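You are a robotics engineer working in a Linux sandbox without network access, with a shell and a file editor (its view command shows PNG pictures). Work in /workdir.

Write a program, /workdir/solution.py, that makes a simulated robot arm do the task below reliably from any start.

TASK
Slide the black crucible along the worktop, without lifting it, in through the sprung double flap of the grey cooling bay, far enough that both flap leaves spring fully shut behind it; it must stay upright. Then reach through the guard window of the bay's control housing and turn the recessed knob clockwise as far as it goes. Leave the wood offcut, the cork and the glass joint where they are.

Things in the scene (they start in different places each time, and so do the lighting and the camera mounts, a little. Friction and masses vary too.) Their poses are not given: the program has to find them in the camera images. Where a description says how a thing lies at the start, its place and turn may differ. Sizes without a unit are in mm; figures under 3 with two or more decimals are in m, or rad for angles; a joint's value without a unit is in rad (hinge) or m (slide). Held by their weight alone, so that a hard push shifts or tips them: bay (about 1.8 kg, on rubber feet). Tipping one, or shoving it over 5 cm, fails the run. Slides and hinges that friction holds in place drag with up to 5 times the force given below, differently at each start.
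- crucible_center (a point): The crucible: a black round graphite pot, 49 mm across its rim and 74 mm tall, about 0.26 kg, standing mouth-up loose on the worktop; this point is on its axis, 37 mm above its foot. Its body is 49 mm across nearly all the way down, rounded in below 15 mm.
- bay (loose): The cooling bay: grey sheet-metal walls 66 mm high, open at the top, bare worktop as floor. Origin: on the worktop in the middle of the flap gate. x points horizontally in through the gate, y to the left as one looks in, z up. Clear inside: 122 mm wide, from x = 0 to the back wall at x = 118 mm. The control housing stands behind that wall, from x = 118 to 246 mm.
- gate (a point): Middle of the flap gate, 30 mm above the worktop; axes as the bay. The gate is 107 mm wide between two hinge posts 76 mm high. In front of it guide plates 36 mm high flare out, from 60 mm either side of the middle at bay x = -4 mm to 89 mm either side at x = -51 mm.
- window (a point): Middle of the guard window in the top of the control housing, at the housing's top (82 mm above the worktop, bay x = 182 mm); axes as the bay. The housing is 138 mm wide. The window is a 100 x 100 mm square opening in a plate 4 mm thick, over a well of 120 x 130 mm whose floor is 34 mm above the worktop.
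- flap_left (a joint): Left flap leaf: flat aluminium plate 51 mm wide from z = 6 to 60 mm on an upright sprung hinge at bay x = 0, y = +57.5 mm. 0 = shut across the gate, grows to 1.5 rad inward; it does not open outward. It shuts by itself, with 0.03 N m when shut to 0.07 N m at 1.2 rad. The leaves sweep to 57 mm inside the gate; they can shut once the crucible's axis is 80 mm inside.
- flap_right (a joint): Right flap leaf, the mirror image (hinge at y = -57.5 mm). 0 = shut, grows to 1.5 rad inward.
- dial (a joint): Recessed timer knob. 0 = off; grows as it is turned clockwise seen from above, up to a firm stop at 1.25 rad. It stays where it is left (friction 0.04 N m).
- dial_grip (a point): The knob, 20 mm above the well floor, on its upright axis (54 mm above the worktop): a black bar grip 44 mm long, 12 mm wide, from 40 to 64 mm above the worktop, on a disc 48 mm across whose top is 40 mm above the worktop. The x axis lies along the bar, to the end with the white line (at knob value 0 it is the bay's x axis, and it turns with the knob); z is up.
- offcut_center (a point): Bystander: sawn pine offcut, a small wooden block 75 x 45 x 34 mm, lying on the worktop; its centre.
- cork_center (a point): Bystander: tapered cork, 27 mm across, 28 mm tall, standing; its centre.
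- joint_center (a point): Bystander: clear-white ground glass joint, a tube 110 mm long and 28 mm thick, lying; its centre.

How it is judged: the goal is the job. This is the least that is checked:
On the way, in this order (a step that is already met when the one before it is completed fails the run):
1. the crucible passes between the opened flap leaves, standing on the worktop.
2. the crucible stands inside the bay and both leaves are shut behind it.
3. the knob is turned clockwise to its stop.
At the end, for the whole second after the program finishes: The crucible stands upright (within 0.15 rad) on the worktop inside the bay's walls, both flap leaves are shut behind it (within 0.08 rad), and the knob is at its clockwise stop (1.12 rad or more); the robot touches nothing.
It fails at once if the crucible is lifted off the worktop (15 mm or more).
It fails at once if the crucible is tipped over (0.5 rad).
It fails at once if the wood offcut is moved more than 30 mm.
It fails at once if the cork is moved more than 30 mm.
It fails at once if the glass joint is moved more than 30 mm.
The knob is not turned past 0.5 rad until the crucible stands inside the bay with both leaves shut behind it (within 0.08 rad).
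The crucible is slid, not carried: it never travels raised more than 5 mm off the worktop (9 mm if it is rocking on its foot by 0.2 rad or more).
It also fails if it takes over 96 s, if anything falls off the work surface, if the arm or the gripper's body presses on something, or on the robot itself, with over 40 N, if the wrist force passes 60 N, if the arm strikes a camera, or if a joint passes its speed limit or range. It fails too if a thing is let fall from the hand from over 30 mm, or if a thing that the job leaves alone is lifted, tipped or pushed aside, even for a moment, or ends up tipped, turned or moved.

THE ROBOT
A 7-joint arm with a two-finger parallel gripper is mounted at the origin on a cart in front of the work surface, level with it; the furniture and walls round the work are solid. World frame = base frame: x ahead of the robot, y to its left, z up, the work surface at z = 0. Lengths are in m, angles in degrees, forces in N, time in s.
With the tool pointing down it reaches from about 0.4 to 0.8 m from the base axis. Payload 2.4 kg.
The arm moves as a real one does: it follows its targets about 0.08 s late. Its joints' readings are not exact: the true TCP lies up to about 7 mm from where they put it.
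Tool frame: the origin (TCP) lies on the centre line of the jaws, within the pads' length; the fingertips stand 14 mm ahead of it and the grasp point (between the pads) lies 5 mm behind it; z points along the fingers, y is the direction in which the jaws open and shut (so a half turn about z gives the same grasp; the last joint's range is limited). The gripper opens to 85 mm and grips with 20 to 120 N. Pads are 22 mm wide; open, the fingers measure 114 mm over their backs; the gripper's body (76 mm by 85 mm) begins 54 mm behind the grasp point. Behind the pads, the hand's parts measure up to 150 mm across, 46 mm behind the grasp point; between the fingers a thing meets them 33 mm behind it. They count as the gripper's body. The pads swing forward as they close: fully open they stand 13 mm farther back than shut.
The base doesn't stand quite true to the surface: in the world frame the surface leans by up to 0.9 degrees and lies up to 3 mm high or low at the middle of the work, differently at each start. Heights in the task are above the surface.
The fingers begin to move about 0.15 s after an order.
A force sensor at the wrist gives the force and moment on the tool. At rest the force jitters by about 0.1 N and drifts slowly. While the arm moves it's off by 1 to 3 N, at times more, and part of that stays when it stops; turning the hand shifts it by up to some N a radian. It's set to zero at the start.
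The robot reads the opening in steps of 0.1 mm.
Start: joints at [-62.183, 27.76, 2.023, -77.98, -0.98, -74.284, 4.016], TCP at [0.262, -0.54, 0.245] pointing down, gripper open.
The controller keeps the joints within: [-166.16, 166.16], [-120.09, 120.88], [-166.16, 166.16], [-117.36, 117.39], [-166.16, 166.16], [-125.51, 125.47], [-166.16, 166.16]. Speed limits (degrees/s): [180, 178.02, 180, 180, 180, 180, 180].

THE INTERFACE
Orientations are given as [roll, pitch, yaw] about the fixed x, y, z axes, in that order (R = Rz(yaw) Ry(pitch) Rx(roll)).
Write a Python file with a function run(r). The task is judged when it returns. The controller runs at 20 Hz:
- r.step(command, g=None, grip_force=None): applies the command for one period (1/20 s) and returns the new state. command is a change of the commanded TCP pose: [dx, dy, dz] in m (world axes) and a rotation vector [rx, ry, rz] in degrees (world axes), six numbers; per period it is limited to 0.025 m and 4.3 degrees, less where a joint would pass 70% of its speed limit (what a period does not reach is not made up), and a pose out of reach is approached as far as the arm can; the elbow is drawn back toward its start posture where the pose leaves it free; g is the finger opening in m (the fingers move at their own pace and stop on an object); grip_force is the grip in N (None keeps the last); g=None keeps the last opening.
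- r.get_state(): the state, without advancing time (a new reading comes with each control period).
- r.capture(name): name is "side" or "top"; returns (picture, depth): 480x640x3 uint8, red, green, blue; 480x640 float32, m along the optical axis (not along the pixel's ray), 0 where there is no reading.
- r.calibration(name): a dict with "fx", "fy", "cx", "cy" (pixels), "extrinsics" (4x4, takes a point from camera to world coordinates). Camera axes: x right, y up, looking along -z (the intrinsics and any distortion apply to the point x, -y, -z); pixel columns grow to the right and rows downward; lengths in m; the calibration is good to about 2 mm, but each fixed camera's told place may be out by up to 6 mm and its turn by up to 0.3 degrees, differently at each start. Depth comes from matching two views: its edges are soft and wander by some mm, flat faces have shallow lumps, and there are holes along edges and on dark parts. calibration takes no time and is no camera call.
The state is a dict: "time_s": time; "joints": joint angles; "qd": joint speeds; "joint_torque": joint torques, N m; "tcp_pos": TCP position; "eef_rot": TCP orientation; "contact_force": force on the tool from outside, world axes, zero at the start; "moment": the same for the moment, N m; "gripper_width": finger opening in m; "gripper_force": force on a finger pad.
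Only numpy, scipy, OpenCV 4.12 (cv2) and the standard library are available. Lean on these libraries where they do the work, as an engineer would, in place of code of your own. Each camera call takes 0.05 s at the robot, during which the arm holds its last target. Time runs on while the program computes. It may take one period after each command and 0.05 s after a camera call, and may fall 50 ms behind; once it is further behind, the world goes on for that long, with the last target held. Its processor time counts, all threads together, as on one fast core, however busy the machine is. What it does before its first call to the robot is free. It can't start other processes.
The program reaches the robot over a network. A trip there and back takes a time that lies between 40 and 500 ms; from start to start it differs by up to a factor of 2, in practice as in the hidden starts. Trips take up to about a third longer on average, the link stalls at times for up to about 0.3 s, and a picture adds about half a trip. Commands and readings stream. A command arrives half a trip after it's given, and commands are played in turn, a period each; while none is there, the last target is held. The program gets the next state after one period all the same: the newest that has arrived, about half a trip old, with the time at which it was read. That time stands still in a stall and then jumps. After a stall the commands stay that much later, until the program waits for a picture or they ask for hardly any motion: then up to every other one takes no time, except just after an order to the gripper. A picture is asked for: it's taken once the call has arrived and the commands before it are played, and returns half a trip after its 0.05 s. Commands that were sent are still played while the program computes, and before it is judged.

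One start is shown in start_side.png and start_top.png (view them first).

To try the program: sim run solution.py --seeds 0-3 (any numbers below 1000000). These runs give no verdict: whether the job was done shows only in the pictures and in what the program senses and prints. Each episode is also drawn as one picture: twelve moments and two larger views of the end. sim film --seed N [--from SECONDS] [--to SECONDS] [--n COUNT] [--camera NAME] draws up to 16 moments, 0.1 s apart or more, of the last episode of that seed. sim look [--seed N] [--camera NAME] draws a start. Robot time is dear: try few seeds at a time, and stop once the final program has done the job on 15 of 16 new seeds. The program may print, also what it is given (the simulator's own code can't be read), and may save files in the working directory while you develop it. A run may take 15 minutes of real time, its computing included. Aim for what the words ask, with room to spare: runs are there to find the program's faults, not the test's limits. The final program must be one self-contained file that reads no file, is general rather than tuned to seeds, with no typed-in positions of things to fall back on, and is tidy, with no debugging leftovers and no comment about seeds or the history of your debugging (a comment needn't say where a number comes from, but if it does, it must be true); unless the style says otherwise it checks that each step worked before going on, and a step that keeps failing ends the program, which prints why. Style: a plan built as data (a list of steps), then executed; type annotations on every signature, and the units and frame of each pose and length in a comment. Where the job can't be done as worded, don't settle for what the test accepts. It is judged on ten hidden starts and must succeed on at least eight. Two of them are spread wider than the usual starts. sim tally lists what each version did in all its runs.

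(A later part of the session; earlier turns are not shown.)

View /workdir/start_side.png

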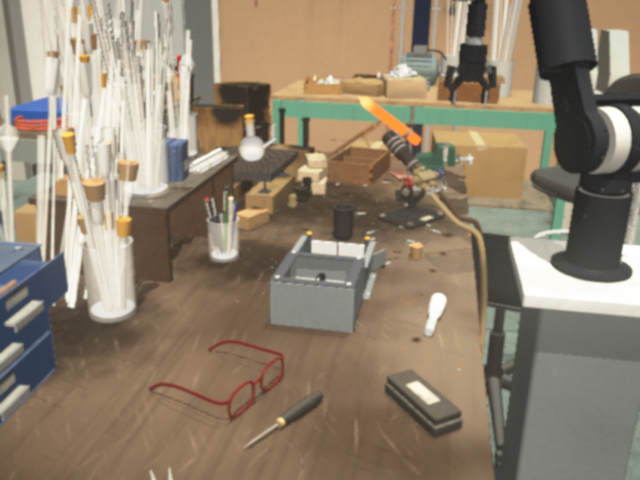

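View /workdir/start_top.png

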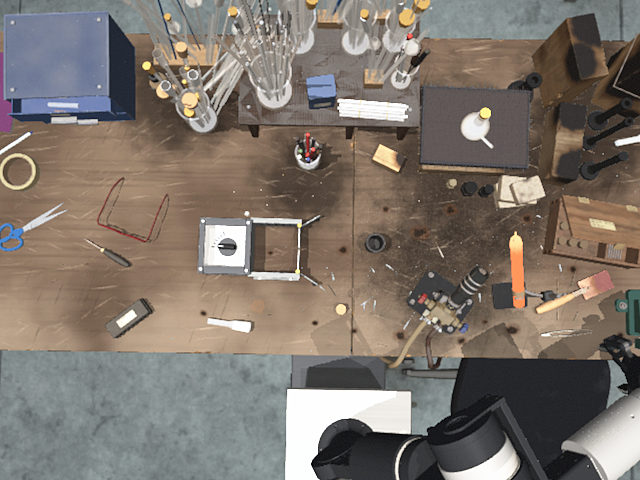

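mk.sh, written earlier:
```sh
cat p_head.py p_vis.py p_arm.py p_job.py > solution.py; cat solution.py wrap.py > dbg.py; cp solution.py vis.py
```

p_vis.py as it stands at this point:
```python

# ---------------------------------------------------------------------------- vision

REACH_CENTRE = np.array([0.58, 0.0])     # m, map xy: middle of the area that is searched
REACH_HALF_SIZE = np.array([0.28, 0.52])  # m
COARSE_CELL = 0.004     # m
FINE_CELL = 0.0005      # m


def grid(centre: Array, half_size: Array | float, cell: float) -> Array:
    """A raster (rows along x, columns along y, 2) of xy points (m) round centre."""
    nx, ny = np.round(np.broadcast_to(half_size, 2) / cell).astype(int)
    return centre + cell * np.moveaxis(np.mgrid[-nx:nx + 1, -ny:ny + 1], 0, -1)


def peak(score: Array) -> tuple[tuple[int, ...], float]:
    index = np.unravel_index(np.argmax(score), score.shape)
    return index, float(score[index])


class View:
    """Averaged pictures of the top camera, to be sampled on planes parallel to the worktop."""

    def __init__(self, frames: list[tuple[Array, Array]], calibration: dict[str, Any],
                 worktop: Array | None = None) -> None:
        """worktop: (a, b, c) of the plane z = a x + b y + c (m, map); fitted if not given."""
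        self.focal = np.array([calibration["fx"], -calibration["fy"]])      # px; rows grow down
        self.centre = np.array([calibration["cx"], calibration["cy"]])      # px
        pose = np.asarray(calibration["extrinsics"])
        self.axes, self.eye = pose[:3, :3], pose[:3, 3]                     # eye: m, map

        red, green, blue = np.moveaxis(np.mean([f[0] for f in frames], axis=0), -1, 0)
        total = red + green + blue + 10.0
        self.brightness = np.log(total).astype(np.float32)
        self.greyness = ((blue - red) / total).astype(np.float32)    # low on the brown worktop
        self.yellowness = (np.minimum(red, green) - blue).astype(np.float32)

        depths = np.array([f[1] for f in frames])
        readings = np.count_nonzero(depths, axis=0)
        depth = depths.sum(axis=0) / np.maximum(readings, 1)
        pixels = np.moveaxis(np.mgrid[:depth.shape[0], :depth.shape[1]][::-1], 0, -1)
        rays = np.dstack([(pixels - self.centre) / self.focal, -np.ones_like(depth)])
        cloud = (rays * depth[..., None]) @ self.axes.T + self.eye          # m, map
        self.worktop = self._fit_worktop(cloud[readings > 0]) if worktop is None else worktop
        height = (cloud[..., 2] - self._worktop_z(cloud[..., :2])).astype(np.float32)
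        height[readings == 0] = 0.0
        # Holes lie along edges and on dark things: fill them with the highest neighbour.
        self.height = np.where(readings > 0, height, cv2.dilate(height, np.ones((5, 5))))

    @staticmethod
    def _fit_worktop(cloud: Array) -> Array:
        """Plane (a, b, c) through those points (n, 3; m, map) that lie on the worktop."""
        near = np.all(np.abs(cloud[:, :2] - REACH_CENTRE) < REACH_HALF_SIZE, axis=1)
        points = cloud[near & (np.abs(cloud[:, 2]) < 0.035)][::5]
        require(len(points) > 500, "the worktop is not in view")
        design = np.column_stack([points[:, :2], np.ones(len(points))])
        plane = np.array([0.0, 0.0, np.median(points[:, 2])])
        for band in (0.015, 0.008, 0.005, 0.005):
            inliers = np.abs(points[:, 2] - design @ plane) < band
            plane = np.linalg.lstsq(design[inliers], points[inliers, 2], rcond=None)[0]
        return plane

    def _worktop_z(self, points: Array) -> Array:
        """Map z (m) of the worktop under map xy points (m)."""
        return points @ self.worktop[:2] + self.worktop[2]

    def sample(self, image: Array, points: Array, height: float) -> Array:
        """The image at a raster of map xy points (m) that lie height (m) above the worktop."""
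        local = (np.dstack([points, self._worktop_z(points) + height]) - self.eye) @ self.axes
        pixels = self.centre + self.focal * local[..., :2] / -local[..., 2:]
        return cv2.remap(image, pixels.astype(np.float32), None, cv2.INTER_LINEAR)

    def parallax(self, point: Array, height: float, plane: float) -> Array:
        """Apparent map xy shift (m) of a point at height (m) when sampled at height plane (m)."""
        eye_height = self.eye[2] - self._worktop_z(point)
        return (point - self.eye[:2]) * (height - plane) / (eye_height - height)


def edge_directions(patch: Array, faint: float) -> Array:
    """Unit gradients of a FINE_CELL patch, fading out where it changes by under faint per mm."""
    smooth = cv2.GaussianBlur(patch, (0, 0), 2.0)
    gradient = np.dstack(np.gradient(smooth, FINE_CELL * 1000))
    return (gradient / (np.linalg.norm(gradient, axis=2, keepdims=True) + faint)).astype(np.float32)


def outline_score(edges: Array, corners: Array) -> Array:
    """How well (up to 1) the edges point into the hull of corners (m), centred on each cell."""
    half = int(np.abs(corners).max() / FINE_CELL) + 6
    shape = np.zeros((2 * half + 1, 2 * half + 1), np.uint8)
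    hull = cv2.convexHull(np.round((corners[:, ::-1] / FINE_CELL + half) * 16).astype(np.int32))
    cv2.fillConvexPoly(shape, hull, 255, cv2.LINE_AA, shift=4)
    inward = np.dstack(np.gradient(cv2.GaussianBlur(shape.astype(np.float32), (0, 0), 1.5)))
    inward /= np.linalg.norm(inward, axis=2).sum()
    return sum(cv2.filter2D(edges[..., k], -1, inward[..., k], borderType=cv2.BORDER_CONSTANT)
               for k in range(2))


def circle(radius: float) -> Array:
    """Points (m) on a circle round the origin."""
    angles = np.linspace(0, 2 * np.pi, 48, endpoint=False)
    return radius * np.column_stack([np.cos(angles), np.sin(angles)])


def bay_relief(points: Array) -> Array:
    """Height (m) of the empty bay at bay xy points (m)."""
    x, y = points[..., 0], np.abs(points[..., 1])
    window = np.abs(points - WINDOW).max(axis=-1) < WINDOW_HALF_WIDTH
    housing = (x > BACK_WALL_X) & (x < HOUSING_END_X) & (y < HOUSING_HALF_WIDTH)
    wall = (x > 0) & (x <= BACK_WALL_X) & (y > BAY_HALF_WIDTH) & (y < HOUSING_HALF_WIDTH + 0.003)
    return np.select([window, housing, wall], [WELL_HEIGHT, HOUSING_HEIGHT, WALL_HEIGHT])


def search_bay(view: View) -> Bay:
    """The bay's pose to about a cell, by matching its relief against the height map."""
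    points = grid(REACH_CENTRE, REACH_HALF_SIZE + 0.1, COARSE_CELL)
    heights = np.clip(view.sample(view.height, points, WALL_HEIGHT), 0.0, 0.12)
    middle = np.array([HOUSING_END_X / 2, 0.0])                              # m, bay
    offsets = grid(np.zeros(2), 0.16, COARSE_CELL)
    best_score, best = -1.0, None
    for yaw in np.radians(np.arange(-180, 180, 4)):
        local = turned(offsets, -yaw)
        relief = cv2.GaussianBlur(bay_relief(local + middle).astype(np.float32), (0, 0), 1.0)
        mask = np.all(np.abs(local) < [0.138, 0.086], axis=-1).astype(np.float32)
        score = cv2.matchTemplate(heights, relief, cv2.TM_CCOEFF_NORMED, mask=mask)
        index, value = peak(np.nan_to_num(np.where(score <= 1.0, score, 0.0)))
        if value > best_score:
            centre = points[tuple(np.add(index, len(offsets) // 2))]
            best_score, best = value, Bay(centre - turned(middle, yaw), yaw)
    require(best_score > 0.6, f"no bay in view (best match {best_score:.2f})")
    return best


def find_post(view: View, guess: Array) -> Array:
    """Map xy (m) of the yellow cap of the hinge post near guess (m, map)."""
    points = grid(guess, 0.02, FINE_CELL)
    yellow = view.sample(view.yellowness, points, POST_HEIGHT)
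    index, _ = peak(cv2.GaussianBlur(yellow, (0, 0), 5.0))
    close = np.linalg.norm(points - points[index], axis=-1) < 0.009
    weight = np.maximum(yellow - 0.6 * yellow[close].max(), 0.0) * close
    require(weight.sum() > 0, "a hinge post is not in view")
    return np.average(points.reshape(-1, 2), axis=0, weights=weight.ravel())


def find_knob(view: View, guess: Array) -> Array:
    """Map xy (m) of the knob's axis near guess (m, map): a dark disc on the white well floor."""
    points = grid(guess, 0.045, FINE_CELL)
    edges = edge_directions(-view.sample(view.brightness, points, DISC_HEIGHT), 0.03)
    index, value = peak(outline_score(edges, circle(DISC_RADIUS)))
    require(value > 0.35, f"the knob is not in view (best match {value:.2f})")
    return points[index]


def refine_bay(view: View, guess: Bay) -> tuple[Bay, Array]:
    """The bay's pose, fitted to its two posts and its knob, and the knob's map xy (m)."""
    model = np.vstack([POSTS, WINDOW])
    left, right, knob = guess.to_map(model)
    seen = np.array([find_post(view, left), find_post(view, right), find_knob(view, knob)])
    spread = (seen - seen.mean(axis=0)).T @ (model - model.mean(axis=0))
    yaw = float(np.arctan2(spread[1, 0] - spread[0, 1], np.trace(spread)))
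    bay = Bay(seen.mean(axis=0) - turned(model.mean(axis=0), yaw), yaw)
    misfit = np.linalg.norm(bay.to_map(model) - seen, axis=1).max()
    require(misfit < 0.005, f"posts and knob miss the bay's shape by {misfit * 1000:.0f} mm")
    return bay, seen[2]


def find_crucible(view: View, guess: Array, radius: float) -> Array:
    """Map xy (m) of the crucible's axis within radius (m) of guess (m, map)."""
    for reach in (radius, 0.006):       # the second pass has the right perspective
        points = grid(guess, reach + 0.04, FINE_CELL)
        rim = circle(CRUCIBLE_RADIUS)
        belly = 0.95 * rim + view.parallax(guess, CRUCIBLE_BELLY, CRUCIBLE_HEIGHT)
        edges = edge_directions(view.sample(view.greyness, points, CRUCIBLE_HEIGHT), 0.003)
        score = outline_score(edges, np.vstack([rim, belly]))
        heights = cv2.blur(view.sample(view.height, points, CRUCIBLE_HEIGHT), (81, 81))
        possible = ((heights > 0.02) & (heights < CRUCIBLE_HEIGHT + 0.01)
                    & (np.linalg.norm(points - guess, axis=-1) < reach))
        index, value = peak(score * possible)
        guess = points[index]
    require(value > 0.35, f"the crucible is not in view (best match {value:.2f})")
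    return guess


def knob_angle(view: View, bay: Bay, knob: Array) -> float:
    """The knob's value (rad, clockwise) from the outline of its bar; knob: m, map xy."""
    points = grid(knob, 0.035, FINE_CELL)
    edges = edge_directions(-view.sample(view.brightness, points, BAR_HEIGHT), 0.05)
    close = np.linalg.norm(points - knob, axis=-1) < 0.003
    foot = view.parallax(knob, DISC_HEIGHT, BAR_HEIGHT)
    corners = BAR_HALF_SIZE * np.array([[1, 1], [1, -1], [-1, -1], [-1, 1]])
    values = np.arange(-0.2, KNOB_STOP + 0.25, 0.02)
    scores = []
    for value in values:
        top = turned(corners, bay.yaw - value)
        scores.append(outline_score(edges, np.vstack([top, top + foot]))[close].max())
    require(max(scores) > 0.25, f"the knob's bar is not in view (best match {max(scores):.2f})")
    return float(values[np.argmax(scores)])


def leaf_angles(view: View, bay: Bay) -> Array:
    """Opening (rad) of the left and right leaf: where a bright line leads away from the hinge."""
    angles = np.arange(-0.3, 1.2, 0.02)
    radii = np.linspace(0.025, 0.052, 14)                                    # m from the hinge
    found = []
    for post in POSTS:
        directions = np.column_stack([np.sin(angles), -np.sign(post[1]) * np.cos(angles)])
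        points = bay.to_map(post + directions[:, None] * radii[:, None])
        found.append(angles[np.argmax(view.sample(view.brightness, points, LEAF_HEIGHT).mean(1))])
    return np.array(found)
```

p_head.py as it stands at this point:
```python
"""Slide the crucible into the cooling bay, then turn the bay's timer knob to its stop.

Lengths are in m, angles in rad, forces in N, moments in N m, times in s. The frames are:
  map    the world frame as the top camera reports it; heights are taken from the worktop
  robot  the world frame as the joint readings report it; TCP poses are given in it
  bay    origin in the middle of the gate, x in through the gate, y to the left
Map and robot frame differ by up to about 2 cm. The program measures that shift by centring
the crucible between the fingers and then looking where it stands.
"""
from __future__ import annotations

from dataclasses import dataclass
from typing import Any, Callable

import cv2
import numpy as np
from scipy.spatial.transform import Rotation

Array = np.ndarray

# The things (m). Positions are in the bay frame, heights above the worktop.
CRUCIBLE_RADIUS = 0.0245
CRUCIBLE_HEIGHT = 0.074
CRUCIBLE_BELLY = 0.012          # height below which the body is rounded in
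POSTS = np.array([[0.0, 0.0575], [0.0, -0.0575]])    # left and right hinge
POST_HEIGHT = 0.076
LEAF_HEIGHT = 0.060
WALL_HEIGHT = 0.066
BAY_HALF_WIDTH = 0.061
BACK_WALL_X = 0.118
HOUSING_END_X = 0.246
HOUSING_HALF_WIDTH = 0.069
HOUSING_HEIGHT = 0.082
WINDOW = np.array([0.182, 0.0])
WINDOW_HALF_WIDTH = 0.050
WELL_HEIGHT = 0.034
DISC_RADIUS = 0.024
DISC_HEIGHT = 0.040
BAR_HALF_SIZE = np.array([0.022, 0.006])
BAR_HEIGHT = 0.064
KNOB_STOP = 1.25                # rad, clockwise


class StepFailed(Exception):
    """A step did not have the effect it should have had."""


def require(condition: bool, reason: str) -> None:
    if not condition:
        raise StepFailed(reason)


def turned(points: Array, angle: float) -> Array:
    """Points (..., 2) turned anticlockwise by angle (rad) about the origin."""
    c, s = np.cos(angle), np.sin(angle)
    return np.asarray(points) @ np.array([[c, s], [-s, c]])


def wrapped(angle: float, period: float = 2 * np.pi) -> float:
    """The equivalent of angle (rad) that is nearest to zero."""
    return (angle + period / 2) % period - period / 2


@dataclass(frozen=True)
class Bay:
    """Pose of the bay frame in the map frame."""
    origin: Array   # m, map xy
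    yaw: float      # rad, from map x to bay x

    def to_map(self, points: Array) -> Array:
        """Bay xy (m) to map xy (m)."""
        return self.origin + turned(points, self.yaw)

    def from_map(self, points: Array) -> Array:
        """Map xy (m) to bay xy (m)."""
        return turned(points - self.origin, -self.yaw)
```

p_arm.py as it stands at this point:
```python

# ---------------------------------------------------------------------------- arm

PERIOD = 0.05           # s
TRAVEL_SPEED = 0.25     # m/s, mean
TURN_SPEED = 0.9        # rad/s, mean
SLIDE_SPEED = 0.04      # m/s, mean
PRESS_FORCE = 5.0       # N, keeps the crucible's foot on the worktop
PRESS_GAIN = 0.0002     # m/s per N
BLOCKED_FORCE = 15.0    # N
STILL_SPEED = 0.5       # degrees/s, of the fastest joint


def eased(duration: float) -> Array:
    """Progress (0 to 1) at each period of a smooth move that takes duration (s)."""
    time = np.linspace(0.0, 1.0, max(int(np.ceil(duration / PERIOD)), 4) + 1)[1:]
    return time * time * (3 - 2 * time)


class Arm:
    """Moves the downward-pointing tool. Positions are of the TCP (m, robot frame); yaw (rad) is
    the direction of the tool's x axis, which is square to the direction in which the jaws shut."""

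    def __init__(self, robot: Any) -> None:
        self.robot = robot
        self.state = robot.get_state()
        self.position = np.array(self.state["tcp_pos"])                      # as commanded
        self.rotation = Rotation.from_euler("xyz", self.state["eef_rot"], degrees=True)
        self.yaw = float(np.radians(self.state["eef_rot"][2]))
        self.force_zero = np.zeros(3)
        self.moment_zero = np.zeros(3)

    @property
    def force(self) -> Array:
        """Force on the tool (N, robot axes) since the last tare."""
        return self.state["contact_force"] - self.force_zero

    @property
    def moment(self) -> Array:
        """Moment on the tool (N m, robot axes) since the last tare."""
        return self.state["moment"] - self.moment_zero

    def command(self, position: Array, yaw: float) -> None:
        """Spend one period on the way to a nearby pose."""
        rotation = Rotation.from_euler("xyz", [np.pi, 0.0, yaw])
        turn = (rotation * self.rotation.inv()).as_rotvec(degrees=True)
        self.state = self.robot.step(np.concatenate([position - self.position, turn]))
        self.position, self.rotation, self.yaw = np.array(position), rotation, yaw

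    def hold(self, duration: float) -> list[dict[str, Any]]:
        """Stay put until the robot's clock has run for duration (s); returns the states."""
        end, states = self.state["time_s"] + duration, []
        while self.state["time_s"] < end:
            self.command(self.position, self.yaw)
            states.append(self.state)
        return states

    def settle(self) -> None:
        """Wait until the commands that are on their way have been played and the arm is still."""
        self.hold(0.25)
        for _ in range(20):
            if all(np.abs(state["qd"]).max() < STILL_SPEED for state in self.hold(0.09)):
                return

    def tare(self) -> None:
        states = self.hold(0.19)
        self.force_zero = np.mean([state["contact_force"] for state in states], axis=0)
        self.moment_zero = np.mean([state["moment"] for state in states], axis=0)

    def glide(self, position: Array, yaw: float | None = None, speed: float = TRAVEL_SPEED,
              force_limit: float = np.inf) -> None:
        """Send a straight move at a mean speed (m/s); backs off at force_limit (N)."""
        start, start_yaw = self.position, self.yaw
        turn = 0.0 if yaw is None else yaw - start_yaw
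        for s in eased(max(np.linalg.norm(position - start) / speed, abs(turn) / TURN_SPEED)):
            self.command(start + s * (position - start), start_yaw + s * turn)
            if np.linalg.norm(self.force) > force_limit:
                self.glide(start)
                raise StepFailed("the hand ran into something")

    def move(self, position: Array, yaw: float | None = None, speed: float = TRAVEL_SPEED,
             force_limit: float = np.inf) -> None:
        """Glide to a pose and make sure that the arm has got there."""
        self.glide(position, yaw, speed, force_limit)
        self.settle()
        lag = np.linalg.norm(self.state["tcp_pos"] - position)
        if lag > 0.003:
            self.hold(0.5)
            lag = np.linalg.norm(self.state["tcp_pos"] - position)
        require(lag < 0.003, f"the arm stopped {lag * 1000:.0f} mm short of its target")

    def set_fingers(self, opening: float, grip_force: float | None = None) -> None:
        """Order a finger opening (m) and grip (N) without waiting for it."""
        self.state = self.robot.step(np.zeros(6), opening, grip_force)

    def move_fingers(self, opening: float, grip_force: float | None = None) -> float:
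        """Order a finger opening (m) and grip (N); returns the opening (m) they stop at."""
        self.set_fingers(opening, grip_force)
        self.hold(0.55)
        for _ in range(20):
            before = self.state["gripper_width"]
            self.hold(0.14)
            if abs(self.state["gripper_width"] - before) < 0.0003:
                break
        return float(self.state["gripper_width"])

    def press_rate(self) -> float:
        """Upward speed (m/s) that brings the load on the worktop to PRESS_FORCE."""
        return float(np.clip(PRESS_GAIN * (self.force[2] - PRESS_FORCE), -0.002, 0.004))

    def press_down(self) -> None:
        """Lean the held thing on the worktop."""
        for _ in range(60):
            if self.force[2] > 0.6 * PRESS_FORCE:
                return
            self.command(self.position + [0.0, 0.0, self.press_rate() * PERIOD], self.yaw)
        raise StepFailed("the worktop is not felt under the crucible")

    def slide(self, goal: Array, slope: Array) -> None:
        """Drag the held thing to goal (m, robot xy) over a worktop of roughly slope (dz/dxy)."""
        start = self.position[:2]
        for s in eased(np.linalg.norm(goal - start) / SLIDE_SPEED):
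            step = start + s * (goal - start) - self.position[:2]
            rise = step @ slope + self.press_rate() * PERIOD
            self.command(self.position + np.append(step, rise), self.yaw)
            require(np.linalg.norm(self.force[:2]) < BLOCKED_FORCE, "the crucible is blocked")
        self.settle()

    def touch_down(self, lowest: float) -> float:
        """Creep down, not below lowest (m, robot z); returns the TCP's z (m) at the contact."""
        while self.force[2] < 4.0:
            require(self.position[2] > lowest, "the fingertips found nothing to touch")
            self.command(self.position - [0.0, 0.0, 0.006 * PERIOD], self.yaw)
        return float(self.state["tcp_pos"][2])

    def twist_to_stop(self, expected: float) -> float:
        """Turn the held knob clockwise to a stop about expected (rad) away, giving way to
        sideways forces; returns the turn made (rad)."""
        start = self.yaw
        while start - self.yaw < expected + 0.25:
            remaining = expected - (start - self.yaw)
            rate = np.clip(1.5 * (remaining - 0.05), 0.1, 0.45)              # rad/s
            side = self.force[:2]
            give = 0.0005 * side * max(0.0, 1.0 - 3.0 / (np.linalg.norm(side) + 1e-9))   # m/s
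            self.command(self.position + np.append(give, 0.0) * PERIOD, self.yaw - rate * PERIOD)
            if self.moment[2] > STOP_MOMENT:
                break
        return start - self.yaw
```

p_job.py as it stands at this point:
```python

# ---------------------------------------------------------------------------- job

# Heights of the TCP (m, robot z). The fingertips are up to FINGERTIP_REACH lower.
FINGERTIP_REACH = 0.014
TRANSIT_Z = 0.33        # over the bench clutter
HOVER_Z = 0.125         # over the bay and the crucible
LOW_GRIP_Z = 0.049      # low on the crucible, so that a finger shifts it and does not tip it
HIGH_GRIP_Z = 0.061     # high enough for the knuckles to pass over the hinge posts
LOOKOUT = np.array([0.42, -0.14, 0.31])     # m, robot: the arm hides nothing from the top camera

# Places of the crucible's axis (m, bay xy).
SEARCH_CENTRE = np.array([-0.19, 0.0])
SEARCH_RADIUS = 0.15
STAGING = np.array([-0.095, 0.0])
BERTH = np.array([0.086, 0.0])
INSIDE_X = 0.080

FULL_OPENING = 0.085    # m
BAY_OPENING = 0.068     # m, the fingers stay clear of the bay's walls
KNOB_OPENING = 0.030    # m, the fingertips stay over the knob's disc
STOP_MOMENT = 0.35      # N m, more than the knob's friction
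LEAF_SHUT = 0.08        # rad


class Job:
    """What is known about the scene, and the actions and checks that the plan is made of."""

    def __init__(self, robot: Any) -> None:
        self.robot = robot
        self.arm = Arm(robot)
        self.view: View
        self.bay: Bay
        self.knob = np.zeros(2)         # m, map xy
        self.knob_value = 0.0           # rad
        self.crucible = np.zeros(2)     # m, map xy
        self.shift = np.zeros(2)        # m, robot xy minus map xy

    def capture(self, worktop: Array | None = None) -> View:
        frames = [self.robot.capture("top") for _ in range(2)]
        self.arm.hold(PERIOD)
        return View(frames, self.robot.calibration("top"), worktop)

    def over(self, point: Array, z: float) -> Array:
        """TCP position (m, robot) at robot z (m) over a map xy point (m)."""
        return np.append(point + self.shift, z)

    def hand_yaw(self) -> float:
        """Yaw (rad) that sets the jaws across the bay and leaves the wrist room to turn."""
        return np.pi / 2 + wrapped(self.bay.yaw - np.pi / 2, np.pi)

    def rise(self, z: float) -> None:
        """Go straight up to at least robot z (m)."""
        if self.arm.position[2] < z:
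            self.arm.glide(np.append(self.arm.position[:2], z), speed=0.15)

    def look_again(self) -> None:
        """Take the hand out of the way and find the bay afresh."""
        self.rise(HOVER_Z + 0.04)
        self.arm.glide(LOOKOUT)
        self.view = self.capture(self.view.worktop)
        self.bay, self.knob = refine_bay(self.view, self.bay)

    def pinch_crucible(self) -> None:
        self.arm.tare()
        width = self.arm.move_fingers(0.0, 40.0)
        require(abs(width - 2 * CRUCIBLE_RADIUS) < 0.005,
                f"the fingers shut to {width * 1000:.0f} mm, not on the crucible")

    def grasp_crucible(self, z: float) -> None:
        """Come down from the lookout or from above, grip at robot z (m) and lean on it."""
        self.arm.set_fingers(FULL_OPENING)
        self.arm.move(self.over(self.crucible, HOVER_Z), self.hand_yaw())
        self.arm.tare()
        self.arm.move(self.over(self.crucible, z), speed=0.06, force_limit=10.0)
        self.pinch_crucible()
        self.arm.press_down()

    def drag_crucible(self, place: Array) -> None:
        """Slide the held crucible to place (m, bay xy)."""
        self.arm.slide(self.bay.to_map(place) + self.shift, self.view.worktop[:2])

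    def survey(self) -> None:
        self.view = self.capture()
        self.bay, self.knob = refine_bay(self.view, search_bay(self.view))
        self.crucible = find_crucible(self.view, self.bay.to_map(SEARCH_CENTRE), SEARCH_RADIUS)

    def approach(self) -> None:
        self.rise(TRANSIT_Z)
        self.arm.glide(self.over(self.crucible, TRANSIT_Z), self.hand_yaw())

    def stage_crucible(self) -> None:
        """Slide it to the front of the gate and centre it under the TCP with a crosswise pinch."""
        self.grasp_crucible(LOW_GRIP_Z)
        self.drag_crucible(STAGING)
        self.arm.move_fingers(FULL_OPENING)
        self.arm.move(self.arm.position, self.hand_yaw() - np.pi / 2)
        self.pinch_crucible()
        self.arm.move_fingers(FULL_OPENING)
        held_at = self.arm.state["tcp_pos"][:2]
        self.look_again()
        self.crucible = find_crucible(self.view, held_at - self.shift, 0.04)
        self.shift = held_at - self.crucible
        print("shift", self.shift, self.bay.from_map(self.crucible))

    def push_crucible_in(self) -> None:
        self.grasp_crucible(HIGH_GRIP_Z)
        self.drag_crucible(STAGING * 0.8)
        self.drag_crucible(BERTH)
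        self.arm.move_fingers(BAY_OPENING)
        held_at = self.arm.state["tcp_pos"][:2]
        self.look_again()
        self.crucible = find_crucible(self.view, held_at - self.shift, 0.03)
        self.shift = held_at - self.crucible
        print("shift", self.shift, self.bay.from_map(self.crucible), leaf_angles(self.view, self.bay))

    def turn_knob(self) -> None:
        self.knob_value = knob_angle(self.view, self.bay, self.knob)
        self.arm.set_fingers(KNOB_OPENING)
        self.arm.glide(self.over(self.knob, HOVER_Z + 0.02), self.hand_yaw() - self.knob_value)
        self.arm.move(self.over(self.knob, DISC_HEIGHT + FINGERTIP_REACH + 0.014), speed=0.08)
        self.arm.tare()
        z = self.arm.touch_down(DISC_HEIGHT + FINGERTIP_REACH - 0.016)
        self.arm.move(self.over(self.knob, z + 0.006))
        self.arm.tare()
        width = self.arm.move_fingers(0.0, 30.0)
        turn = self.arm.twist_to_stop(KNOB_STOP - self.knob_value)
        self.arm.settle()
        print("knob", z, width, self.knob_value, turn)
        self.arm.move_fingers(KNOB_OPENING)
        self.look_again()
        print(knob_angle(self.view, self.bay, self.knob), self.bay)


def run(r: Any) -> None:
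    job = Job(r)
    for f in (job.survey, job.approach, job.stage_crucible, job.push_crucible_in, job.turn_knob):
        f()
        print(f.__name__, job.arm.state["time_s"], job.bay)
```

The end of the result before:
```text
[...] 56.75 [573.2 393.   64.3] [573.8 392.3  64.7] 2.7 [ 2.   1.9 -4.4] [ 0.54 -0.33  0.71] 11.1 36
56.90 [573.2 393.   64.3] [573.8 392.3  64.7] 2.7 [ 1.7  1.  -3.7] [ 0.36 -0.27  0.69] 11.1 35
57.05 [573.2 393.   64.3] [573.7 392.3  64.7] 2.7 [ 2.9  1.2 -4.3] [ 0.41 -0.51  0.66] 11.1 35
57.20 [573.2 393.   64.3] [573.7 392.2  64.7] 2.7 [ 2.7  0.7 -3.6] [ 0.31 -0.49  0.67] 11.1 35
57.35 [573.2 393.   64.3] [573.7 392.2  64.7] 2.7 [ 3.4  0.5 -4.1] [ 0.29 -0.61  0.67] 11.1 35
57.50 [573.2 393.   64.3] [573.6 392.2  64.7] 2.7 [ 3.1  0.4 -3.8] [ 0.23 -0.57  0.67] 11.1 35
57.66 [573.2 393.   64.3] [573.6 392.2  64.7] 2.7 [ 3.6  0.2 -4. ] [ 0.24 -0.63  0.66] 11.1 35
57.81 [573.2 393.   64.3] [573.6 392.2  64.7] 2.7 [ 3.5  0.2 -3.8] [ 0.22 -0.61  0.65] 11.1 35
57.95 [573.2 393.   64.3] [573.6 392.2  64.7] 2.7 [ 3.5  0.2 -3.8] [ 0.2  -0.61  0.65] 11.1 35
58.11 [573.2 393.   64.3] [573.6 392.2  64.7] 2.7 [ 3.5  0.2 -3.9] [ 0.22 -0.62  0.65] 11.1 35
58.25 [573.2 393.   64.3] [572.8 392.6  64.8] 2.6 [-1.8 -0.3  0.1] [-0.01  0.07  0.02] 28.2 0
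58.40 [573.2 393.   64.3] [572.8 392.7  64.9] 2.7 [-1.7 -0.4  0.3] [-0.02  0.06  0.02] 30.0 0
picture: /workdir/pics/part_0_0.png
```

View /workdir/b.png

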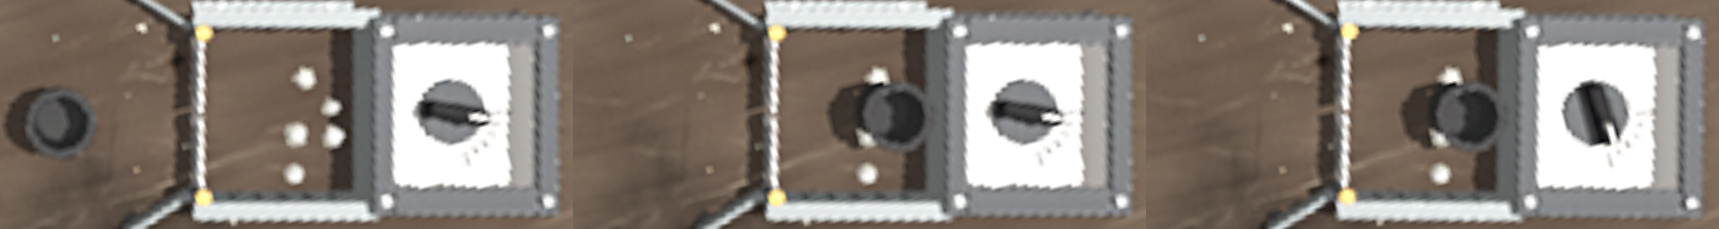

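```bash
cd /workdir; python3 - <<'E'
s=open('p_vis.py').read()
i=s.index('def leaf_angles')
s=s[:i]+'''def leaf_angles(view: View, bay: Bay) -> Array:
    """Opening (rad) of the left and right leaf: where a bright line leads away from the hinge."""
    angles = np.arange(-0.3, 1.2, 0.02)
    radii = np.linspace(0.018, 0.052, 18)[:, None]                           # m from the hinge
    found = []
    for post in POSTS:
        along = np.column_stack([np.sin(angles), -np.sign(post[1]) * np.cos(angles)])[:, None]
        line, across = post + radii * along, 0.005 * turned(along, np.pi / 2)    # m, bay
        on, one_side, other_side = (
            view.sample(view.brightness, bay.to_map(line + k * across), LEAF_HEIGHT)
            for k in (0, -1, 1))
        ridge = on - np.maximum(one_side, other_side)
        found.append(angles[np.argmax(np.quantile(ridge, 0.35, axis=1))])
    return np.array(found)


def highest_on_path(view: View, start: Array, end: Array) -> float:
    """Height (m) of what lies in the way of the crucible, now at start, to end (m, map xy)."""
    path = np.linspace(start, end, 40)[:, None] + 0.8 * circle(CRUCIBLE_RADIUS)
    heights = view.sample(cv2.blur(view.height, (5, 5)), path, 0.03)
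    ahead = np.linalg.norm(path - start, axis=-1) > 2 * CRUCIBLE_RADIUS
    return float(heights.max(where=ahead, initial=0.0))

'''
open('p_vis.py','w').write(s)
s=open('p_head.py').read().replace('from typing import Any, Callable','from functools import partial\nfrom typing import Any, Callable')
open('p_head.py','w').write(s)
E
cat > p_arm.py <<'E'

# ---------------------------------------------------------------------------- arm

PERIOD = 0.05           # s
TRAVEL_SPEED = 0.25     # m/s, mean
SLIDE_SPEED = 0.03      # m/s, mean
TURN_SPEED = 0.9        # rad/s, mean
CLOSING_SPEED = 0.05    # m/s, of the finger opening
PRESS_FORCE = 5.0       # N, keeps the crucible's foot on the worktop
PRESS_GAIN = 0.00015    # m/s per N
YIELD_GAIN = 0.0003     # m/s per N, sideways while the knob is turned
FORCE_NOISE = 3.0       # N, the sensor's error while the arm moves
BLOCKED_FORCE = 16.0    # N
STOP_MOMENT = 0.3       # N m, more than the knob's friction


def eased(duration: float) -> Array:
    """Progress (0 to 1) at each period of a smooth move that takes duration (s)."""
    time = np.linspace(0.0, 1.0, max(int(np.ceil(duration / PERIOD)), 4) + 1)[1:]
    return time * time * (3 - 2 * time)


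class Arm:
    """Moves the downward-pointing tool. Positions are of the TCP (m, robot frame); yaw (rad) is
    the direction of the tool's x axis, which is square to the direction in which the jaws shut."""

    def __init__(self, robot: Any) -> None:
        self.robot = robot
        self.state = robot.get_state()
        self.position = np.array(self.state["tcp_pos"])     # position, rotation, yaw: as commanded
        self.rotation = Rotation.from_euler("xyz", self.state["eef_rot"], degrees=True)
        self.yaw = float(np.radians(self.state["eef_rot"][2]))
        self.force_zero = np.zeros(3)
        self.moment_zero = np.zeros(3)

    @property
    def force(self) -> Array:
        """Force on the tool (N, robot axes) since the last tare."""
        return self.state["contact_force"] - self.force_zero

    @property
    def moment(self) -> Array:
        """Moment on the tool (N m, robot axes) since the last tare."""
        return self.state["moment"] - self.moment_zero

    @property
    def yaw_lag(self) -> float:
        """Measured minus commanded yaw (rad)."""
        return wrapped(float(np.radians(self.state["eef_rot"][2])) - self.yaw)

    def command(self, position: Array, yaw: float) -> None:
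        """Spend one period on the way to a nearby pose."""
        rotation = Rotation.from_euler("xyz", [np.pi, 0.0, yaw])
        turn = (rotation * self.rotation.inv()).as_rotvec(degrees=True)
        self.state = self.robot.step(np.concatenate([position - self.position, turn]))
        self.position, self.rotation, self.yaw = np.array(position), rotation, yaw

    def hold(self, duration: float) -> list[dict[str, Any]]:
        """Stay put until the robot's clock has run for duration (s); returns the states."""
        end, states = self.state["time_s"] + duration, []
        while self.state["time_s"] < end:
            self.command(self.position, self.yaw)
            states.append(self.state)
        return states

    def settle(self) -> None:
        """Wait until the arm stands still at the commanded pose."""
        for _ in range(20):
            before = self.state["tcp_pos"]
            self.hold(0.14)
            now = self.state["tcp_pos"]
            if (np.linalg.norm(now - before) < 0.0004 and abs(self.yaw_lag) < 0.02
                    and np.linalg.norm(now - self.position) < 0.003):
                return
        # Motion that the controller dropped is not made up, so go on from where the arm is.
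        self.position, self.yaw = np.array(self.state["tcp_pos"]), self.yaw + self.yaw_lag
        self.rotation = Rotation.from_euler("xyz", self.state["eef_rot"], degrees=True)
        raise StepFailed("the arm did not reach its target")

    def tare(self) -> None:
        states = self.hold(0.19)
        self.force_zero = np.mean([state["contact_force"] for state in states], axis=0)
        self.moment_zero = np.mean([state["moment"] for state in states], axis=0)

    def glide(self, position: Array, yaw: float | None = None, speed: float = TRAVEL_SPEED,
              force_limit: float = np.inf) -> None:
        """Send a straight move at a mean speed (m/s); backs off at force_limit (N)."""
        start, start_yaw = self.position, self.yaw
        turn = 0.0 if yaw is None else yaw - start_yaw
        for s in eased(max(np.linalg.norm(position - start) / speed, abs(turn) / TURN_SPEED)):
            self.command(start + s * (position - start), start_yaw + s * turn)
            if np.linalg.norm(self.force) > force_limit:
                self.glide(start)
                raise StepFailed("the hand ran into something")

    def move(self, position: Array, yaw: float | None = None, speed: float = TRAVEL_SPEED,
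             force_limit: float = np.inf) -> None:
        """Glide to a pose and wait until the arm is there."""
        self.glide(position, yaw, speed, force_limit)
        self.settle()

    def order_fingers(self, opening: float, grip_force: float | None = None) -> None:
        """Order a finger opening (m) and grip (N) without waiting for it."""
        self.state = self.robot.step(np.zeros(6), opening, grip_force)

    def open_fingers(self, opening: float) -> None:
        """Let go, to an opening (m)."""
        self.order_fingers(opening)
        for _ in range(20):
            self.hold(0.09)
            if self.state["gripper_width"] > opening - 0.002:
                return
        raise StepFailed("the fingers did not open")

    def grip(self, width: float, grip_force: float, thing: str) -> None:
        """Close gently, with grip_force (N), on a thing that should be width (m) across."""
        self.tare()
        for opening in np.arange(self.state["gripper_width"], width - 0.004,
                                 -CLOSING_SPEED * PERIOD):
            self.order_fingers(opening, grip_force)
        self.order_fingers(0.0, grip_force)
        for _ in range(12):
            before = self.state["gripper_width"]
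            self.hold(0.19)
            found = self.state["gripper_width"]
            if abs(found - before) < 0.0003 and self.state["gripper_force"] > grip_force / 2:
                break
        require(abs(found - width) < 0.005,
                f"the fingers shut to {found * 1000:.0f} mm, not on {thing}")

    def press_step(self, load: float) -> float:
        """Rise (m) for one period that brings the downward load of the hand towards load (N)."""
        return float(np.clip(PRESS_GAIN * (self.force[2] - load), -0.002, 0.003)) * PERIOD

    def press_down(self) -> None:
        """Lean the held thing on the worktop."""
        for _ in range(120):
            if self.force[2] > 0.6 * PRESS_FORCE:
                return
            self.command(self.position + [0.0, 0.0, self.press_step(PRESS_FORCE)], self.yaw)
        raise StepFailed("the worktop is not felt under the crucible")

    def slide(self, goal: Array, slope: Array) -> None:
        """Drag the held thing to goal (m, robot xy) over a worktop of roughly slope (dz/dxy)."""
        start = self.position[:2]
        for s in eased(np.linalg.norm(goal - start) / SLIDE_SPEED):
            step = start + s * (goal - start) - self.position[:2]
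            rise = step @ slope + self.press_step(PRESS_FORCE)
            self.command(self.position + np.append(step, rise), self.yaw)
            if np.linalg.norm(self.force[:2]) > BLOCKED_FORCE:
                self.glide(np.append(self.state["tcp_pos"][:2], self.position[2]))
                raise StepFailed("the crucible is blocked")
        self.settle()

    def touch_down(self, lowest: float) -> Array:
        """Creep down, not below lowest (m, robot z); returns the TCP (m, robot) at the contact."""
        self.tare()
        while self.force[2] < FORCE_NOISE:
            require(self.position[2] > lowest, "the fingertips found nothing to touch")
            self.command(self.position - [0.0, 0.0, 0.005 * PERIOD], self.yaw)
        return np.append(self.position[:2], self.state["tcp_pos"][2])

    def twist_to_stop(self, expected: float) -> None:
        """Turn the held knob clockwise until its stop, about expected (rad) away, is felt.
        The hand gives way to forces meanwhile, so that it follows the knob's true axis."""
        start = self.yaw
        while self.moment[2] < STOP_MOMENT:
            remaining = expected - (start - self.yaw)
            require(remaining > -0.3, "the knob's stop was not felt")
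            rate = np.clip(1.5 * (remaining - 0.05), 0.06, 0.4)              # rad/s
            side = np.linalg.norm(self.force[:2])
            give = YIELD_GAIN * self.force[:2] * (1.0 - FORCE_NOISE / max(side, FORCE_NOISE))
            step = np.append(give * PERIOD, self.press_step(0.0) / 2)
            self.command(self.position + step, self.yaw - rate * PERIOD)
        self.glide(self.position, self.yaw + self.yaw_lag)    # take back what was on its way

E
cat > p_job.py <<'E'

# ---------------------------------------------------------------------------- job

# Heights of the TCP (m, robot z). The fingertips are up to 0.014 m lower.
TRANSIT_Z = 0.34        # over the bench clutter
FAR_TRANSIT_Z = 0.22    # far from the base, where TRANSIT_Z is hard to reach
HOVER_Z = 0.115         # over the crucible and the housing
LOW_GRIP_Z = 0.049      # low on the crucible, so that a finger shifts it and does not tip it
HIGH_GRIP_Z = 0.061     # high enough for the knuckles to pass over the hinge posts
DISC_TOUCH_Z = 0.054    # fingertips on the knob's disc
HEIGHT_ERROR = 0.014    # m, how far the robot's z may be from the height above the worktop
LOOKOUT = np.array([0.40, -0.30, TRANSIT_Z])    # m, robot: the arm is out of the camera's way

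# Places of the crucible's axis (m, bay xy).
FORECOURT = np.array([-0.19, 0.0])      # it is sought within FORECOURT_RADIUS of this
FORECOURT_RADIUS = 0.15
STAGING = np.array([-0.095, 0.0])       # the open hand can turn here
BERTH = np.array([0.086, 0.0])          # clear of the leaves and of the back wall
INSIDE_X = 0.080

FULL_OPENING = 0.085    # m
BAY_OPENING = 0.068     # m, the fingers stay clear of the bay's walls
KNOB_OPENING = 0.030    # m, the fingertips stay over the knob's disc
CRUCIBLE_GRIP = 40.0    # N
KNOB_GRIP = 25.0        # N
LEAF_SHUT = 0.08        # rad
KNOB_SEEN_AT_STOP = 1.12    # rad


class Job:
    """What is known about the scene, and the actions and checks that the plan is made of."""

    def __init__(self, robot: Any) -> None:
        self.robot = robot
        self.arm = Arm(robot)
        self.view: View | None = None
        self.bay: Bay | None = None
        self.knob = np.zeros(2)         # m, map xy
        self.knob_value = 0.0           # rad
        self.crucible = np.zeros(2)     # m, map xy
        self.shift = np.zeros(2)        # m, robot xy minus map xy
        self.opening = FULL_OPENING     # m, to which the fingers may open where the hand is

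    # Seeing

    def capture(self) -> None:
        frames = [self.robot.capture("top") for _ in range(2)]
        worktop = None if self.view is None else self.view.worktop
        self.view = View(frames, self.robot.calibration("top"), worktop)
        self.arm.hold(PERIOD)

    def survey(self) -> None:
        """Find the bay, the knob and the crucible with no earlier knowledge."""
        self.capture()
        self.bay, self.knob = refine_bay(self.view, search_bay(self.view))
        self.crucible = find_crucible(self.view, self.bay.to_map(FORECOURT), FORECOURT_RADIUS)

    def look_again(self) -> None:
        """Take the hand out of the way and find everything afresh."""
        self.rise()
        self.arm.glide(LOOKOUT)
        self.capture()
        try:
            self.bay, self.knob = refine_bay(self.view, self.bay)
        except StepFailed:
            self.bay, self.knob = refine_bay(self.view, search_bay(self.view))
        self.crucible = find_crucible(self.view, self.crucible, 0.05)

    def measure_shift(self) -> None:
        """Compare where the hand has just let go of the crucible with where it is seen."""
        released_at = self.arm.state["tcp_pos"][:2]
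        self.look_again()
        shift = released_at - self.crucible
        require(np.linalg.norm(shift) < 0.03, "the crucible is not where the hand left it")
        self.shift = shift

    # Moving

    def over(self, point: Array, z: float) -> Array:
        """TCP position (m, robot) at robot z (m) over a map xy point (m)."""
        return np.append(point + self.shift, z)

    def hand_yaw(self) -> float:
        """Yaw (rad) that sets the jaws across the bay and leaves the wrist room to turn."""
        return np.pi / 2 + wrapped(self.bay.yaw - np.pi / 2, np.pi)

    @staticmethod
    def aloft(point: Array) -> Array:
        """TCP position (m, robot) at travelling height over a robot xy point (m)."""
        z = np.interp(np.linalg.norm(point), [0.6, 0.7], [TRANSIT_Z, FAR_TRANSIT_Z])
        return np.append(point, z)

    def rise(self) -> None:
        self.arm.glide(self.aloft(self.arm.position[:2]), speed=0.2)

    def lower_onto(self, point: Array, z: float, yaw: float, opening: float) -> None:
        """Bring the hand, at yaw (rad) and opening (m), down to robot z (m) at map xy point (m)."""
        self.opening = opening
        self.arm.order_fingers(opening)
        self.rise()
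        self.arm.glide(self.aloft(point + self.shift), yaw)
        self.arm.move(self.over(point, HOVER_Z))
        self.arm.tare()
        self.arm.move(self.over(point, z), speed=0.04, force_limit=10.0)

    def release(self) -> None:
        self.arm.open_fingers(self.opening)

    def recover(self) -> None:
        """After a failure: let go, get clear and see how things stand."""
        if self.arm.position[2] < HOVER_Z + HEIGHT_ERROR:
            self.release()
        if self.crucible.any():
            self.look_again()

    # The crucible

    def pinch_crucible(self) -> None:
        self.arm.grip(2 * CRUCIBLE_RADIUS, CRUCIBLE_GRIP, "the crucible")

    def grasp_crucible(self, z: float, opening: float) -> None:
        """Grip it at robot z (m), coming down with opening (m), and lean on the worktop."""
        self.lower_onto(self.crucible, z, self.hand_yaw(), opening)
        self.pinch_crucible()
        self.arm.press_down()

    def slide_crucible(self, place: Array) -> None:
        """Slide the held crucible to place (m, bay xy), by way of the gate's middle line."""
        x = self.bay.from_map(self.crucible)[0]
        route = [np.array([x, place[1]]), place] if x < 0 < place[0] else [place]
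        try:
            for point in route:
                self.arm.slide(self.bay.to_map(point) + self.shift, self.view.worktop[:2])
        finally:
            self.crucible = self.arm.position[:2] - self.shift

    def centre_crucible(self) -> None:
        """A crosswise pinch centres it under the TCP in the direction the first grip left free."""
        self.arm.move(self.arm.position, self.hand_yaw() - np.pi / 2)
        self.pinch_crucible()

    # The knob

    def grasp_knob(self) -> None:
        """Reach in, feel for the disc, and grip the bar just above it."""
        self.knob_value = knob_angle(self.view, self.bay, self.knob)
        self.lower_onto(self.knob, DISC_TOUCH_Z + HEIGHT_ERROR,
                        self.hand_yaw() - self.knob_value, KNOB_OPENING)
        contact = self.arm.touch_down(DISC_TOUCH_Z - HEIGHT_ERROR - 0.004)
        self.arm.move(contact + [0.0, 0.0, 0.006])
        self.arm.grip(2 * BAR_HALF_SIZE[1], KNOB_GRIP, "the knob's bar")

    def turn_knob(self) -> None:
        self.arm.twist_to_stop(KNOB_STOP - self.knob_value)

    # Checks

    def check_way_clear(self) -> None:
        staging = self.bay.to_map(STAGING)
        height = max(highest_on_path(self.view, self.crucible, staging),
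                     highest_on_path(self.view, self.crucible, self.bay.to_map(STAGING / 2)))
        print("way", height)
        require(height < 0.018, "something lies between the crucible and the gate")

    def check_staged(self) -> None:
        miss = np.linalg.norm(self.bay.from_map(self.crucible) - STAGING)
        require(miss < 0.03, f"the crucible is {miss * 1000:.0f} mm off its place at the gate")

    def check_shut_in(self) -> None:
        x, y = self.bay.from_map(self.crucible)
        require(INSIDE_X <= x < BACK_WALL_X and abs(y) < BAY_HALF_WIDTH,
                f"the crucible is not well inside the bay (x {x * 1000:.0f}, y {y * 1000:.0f} mm)")
        leaves = leaf_angles(self.view, self.bay)
        require(np.abs(leaves).max() < LEAF_SHUT + 0.01,
                f"the leaves are not shut ({leaves[0]:.2f} and {leaves[1]:.2f} rad)")

    def check_knob_at_stop(self) -> None:
        self.knob_value = knob_angle(self.view, self.bay, self.knob)
        require(self.knob_value > KNOB_SEEN_AT_STOP,
                f"the knob is seen at only {self.knob_value:.2f} rad")

    def summary(self) -> str:
        x, y = self.bay.from_map(self.crucible) * 1000
        left, right = leaf_angles(self.view, self.bay)
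        return (f"crucible at bay ({x:.0f}, {y:.0f}) mm, leaves {left:.2f} and {right:.2f} rad, "
                f"knob {knob_angle(self.view, self.bay, self.knob):.2f} rad, "
                f"gate at ({self.bay.origin[0]:.4f}, {self.bay.origin[1]:.4f}) m, "
                f"bay yaw {self.bay.yaw:.3f} rad, shift {np.round(self.shift * 1000, 1)} mm")


# ---------------------------------------------------------------------------- plan

@dataclass(frozen=True)
class Step:
    """Actions done in turn, then checks; any of them may raise StepFailed."""
    name: str
    actions: list[Callable[[], None]]
    checks: list[Callable[[], None]]
    attempts: int = 3


def build_plan(job: Job) -> list[Step]:
    return [
        Step("find the bay and the crucible", [job.survey], [job.check_way_clear]),
        Step("slide the crucible to the front of the gate",
             [partial(job.grasp_crucible, LOW_GRIP_Z, FULL_OPENING),
              partial(job.slide_crucible, STAGING), job.release,
              job.centre_crucible, job.release, job.measure_shift],
             [job.check_staged]),
        Step("slide the crucible in through the flap",
             [partial(job.grasp_crucible, HIGH_GRIP_Z, BAY_OPENING),
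              partial(job.slide_crucible, BERTH), job.release, job.measure_shift],
             [job.check_shut_in]),
        Step("turn the knob to its stop",
             [job.grasp_knob, job.turn_knob, job.release, job.look_again],
             [job.check_knob_at_stop]),
        Step("confirm that the crucible is still shut in", [], [job.check_shut_in], attempts=2),
    ]


def execute(step: Step, job: Job) -> bool:
    """Try a step until it works or its attempts are used up; the hand is left clear."""
    for attempt in range(1, step.attempts + 1):
        try:
            for call in step.actions + step.checks:
                call()
            print(f"{job.arm.state['time_s']:4.1f} s done: {step.name}; {job.summary()}")
            return True
        except StepFailed as failure:
            print(f"attempt {attempt} to {step.name} failed: {failure}")
        try:
            job.recover()
        except StepFailed as failure:
            print(f"could not recover: {failure}")
    return False


def run(r: Any) -> None:
    job = Job(r)
    for step in build_plan(job):
        if not execute(step, job):
            print(f"stopped: unable to {step.name}")
            return
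    print("job done")
E
sh mk.sh; sim run dbg.py --seeds 11; sim run dbg.py --seeds 20;  sim run dbg.py --seeds 30
```

```text
seed 11: ran (70.91 s, 2.9 s of it while the program computed)
  peaks (forces smoothed over 0.04 s; joint_speed as a share of its limit): {'wrist_N': 19.89, 'joint_speed': 0.36}
  printed:
    way 0.002270324854180217
     0.8 s done: find the bay and the crucible; crucible at bay (-190, 33) mm, leaves 0.00 and 0.00 rad, knob 0.34 rad, gate at (0.5506, 0.0410) m, bay yaw 1.337 rad, shift [0. 0.] mm
    24.3 s done: slide the crucible to the front of the gate; crucible at bay (-103, 4) mm, leaves 0.00 and 0.00 rad, knob 0.34 rad, gate at (0.5506, 0.0411) m, bay yaw 1.338 rad, shift [6.  6.5] mm
    44.5 s done: slide the crucible in through the flap; crucible at bay (87, -2) mm, leaves 0.00 and 0.00 rad, knob 0.32 rad, gate at (0.5506, 0.0410) m, bay yaw 1.338 rad, shift [3.8 6.6] mm
    68.5 s done: turn the knob to its stop; crucible at bay (86, -3) mm, leaves 0.00 and 0.00 rad, knob 1.22 rad, gate at (0.5495, 0.0415) m, bay yaw 1.340 rad, shift [3.8 6.6] mm
    68.5 s done: confirm that the crucible is still shut in; crucible at bay (86, -3) mm, leaves 0.00 and 0.00 rad, knob 1.22 rad, gate at (0.5495, 0.0415) m, bay yaw 1.340 rad, shift [3.8 6.6] mm
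    job done
    /workdir/data/r1799214906.09.pkl
seed 11 drawn, picture: /workdir/pics/film_6_11.png
1 run
seed 20: ran (70.16 s, 2.66 s of it while the program computed)
  peaks (forces smoothed over 0.04 s; joint_speed as a share of its limit): {'wrist_N': 12.78, 'joint_speed': 0.36}
  printed:
    way 0.003851495450362563
     0.7 s done: find the bay and the crucible; crucible at bay (-172, -36) mm, leaves -0.02 and -0.04 rad, knob 0.22 rad, gate at (0.5704, 0.0901) m, bay yaw 1.583 rad, shift [0. 0.] mm
    24.3 s done: slide the crucible to the front of the gate; crucible at bay (-109, -2) mm, leaves -0.02 and 0.00 rad, knob 0.22 rad, gate at (0.5704, 0.0901) m, bay yaw 1.581 rad, shift [-2.1 13.1] mm
    44.7 s done: slide the crucible in through the flap; crucible at bay (87, 1) mm, leaves -0.02 and 0.00 rad, knob 0.22 rad, gate at (0.5704, 0.0901) m, bay yaw 1.582 rad, shift [-2.3 11.6] mm
    67.9 s done: turn the knob to its stop; crucible at bay (87, 0) mm, leaves -0.02 and 0.00 rad, knob 1.28 rad, gate at (0.5700, 0.0898) m, bay yaw 1.583 rad, shift [-2.3 11.6] mm
    67.9 s done: confirm that the crucible is still shut in; crucible at bay (87, 0) mm, leaves -0.02 and 0.00 rad, knob 1.28 rad, gate at (0.5700, 0.0898) m, bay yaw 1.583 rad, shift [-2.3 11.6] mm
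    job done
    /workdir/data/r1799215037.87.pkl
seed 20 drawn, picture: /workdir/pics/film_7_20.png
1 run
seed 30: ran (69.82 s, 2.71 s of it while the program computed)
  peaks (forces smoothed over 0.04 s; joint_speed as a share of its limit): {'wrist_N': 18.63, 'joint_speed': 0.35}
  printed:
    way 0.004194405861198902
     0.7 s done: find the bay and the crucible; crucible at bay (-143, 28) mm, leaves -0.04 and -0.02 rad, knob 0.14 rad, gate at (0.4464, 0.1952) m, bay yaw 1.617 rad, shift [0. 0.] mm
    22.3 s done: slide the crucible to the front of the gate; crucible at bay (-103, 2) mm, leaves -0.04 and -0.02 rad, knob 0.14 rad, gate at (0.4464, 0.1951) m, bay yaw 1.618 rad, shift [2.1 7.6] mm
    42.1 s done: slide the crucible in through the flap; crucible at bay (88, -1) mm, leaves -0.04 and -0.02 rad, knob 0.14 rad, gate at (0.4464, 0.1952) m, bay yaw 1.618 rad, shift [1.4 5.4] mm
    67.6 s done: turn the knob to its stop; crucible at bay (88, -0) mm, leaves -0.04 and -0.02 rad, knob 1.22 rad, gate at (0.4464, 0.1948) m, bay yaw 1.616 rad, shift [1.4 5.4] mm
    67.6 s done: confirm that the crucible is still shut in; crucible at bay (88, -0) mm, leaves -0.04 and -0.02 rad, knob 1.22 rad, gate at (0.4464, 0.1948) m, bay yaw 1.616 rad, shift [1.4 5.4] mm
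    job done
    /workdir/data/r1799215179.46.pkl
seed 30 drawn, picture: /workdir/pics/film_8_30.png
1 run
```

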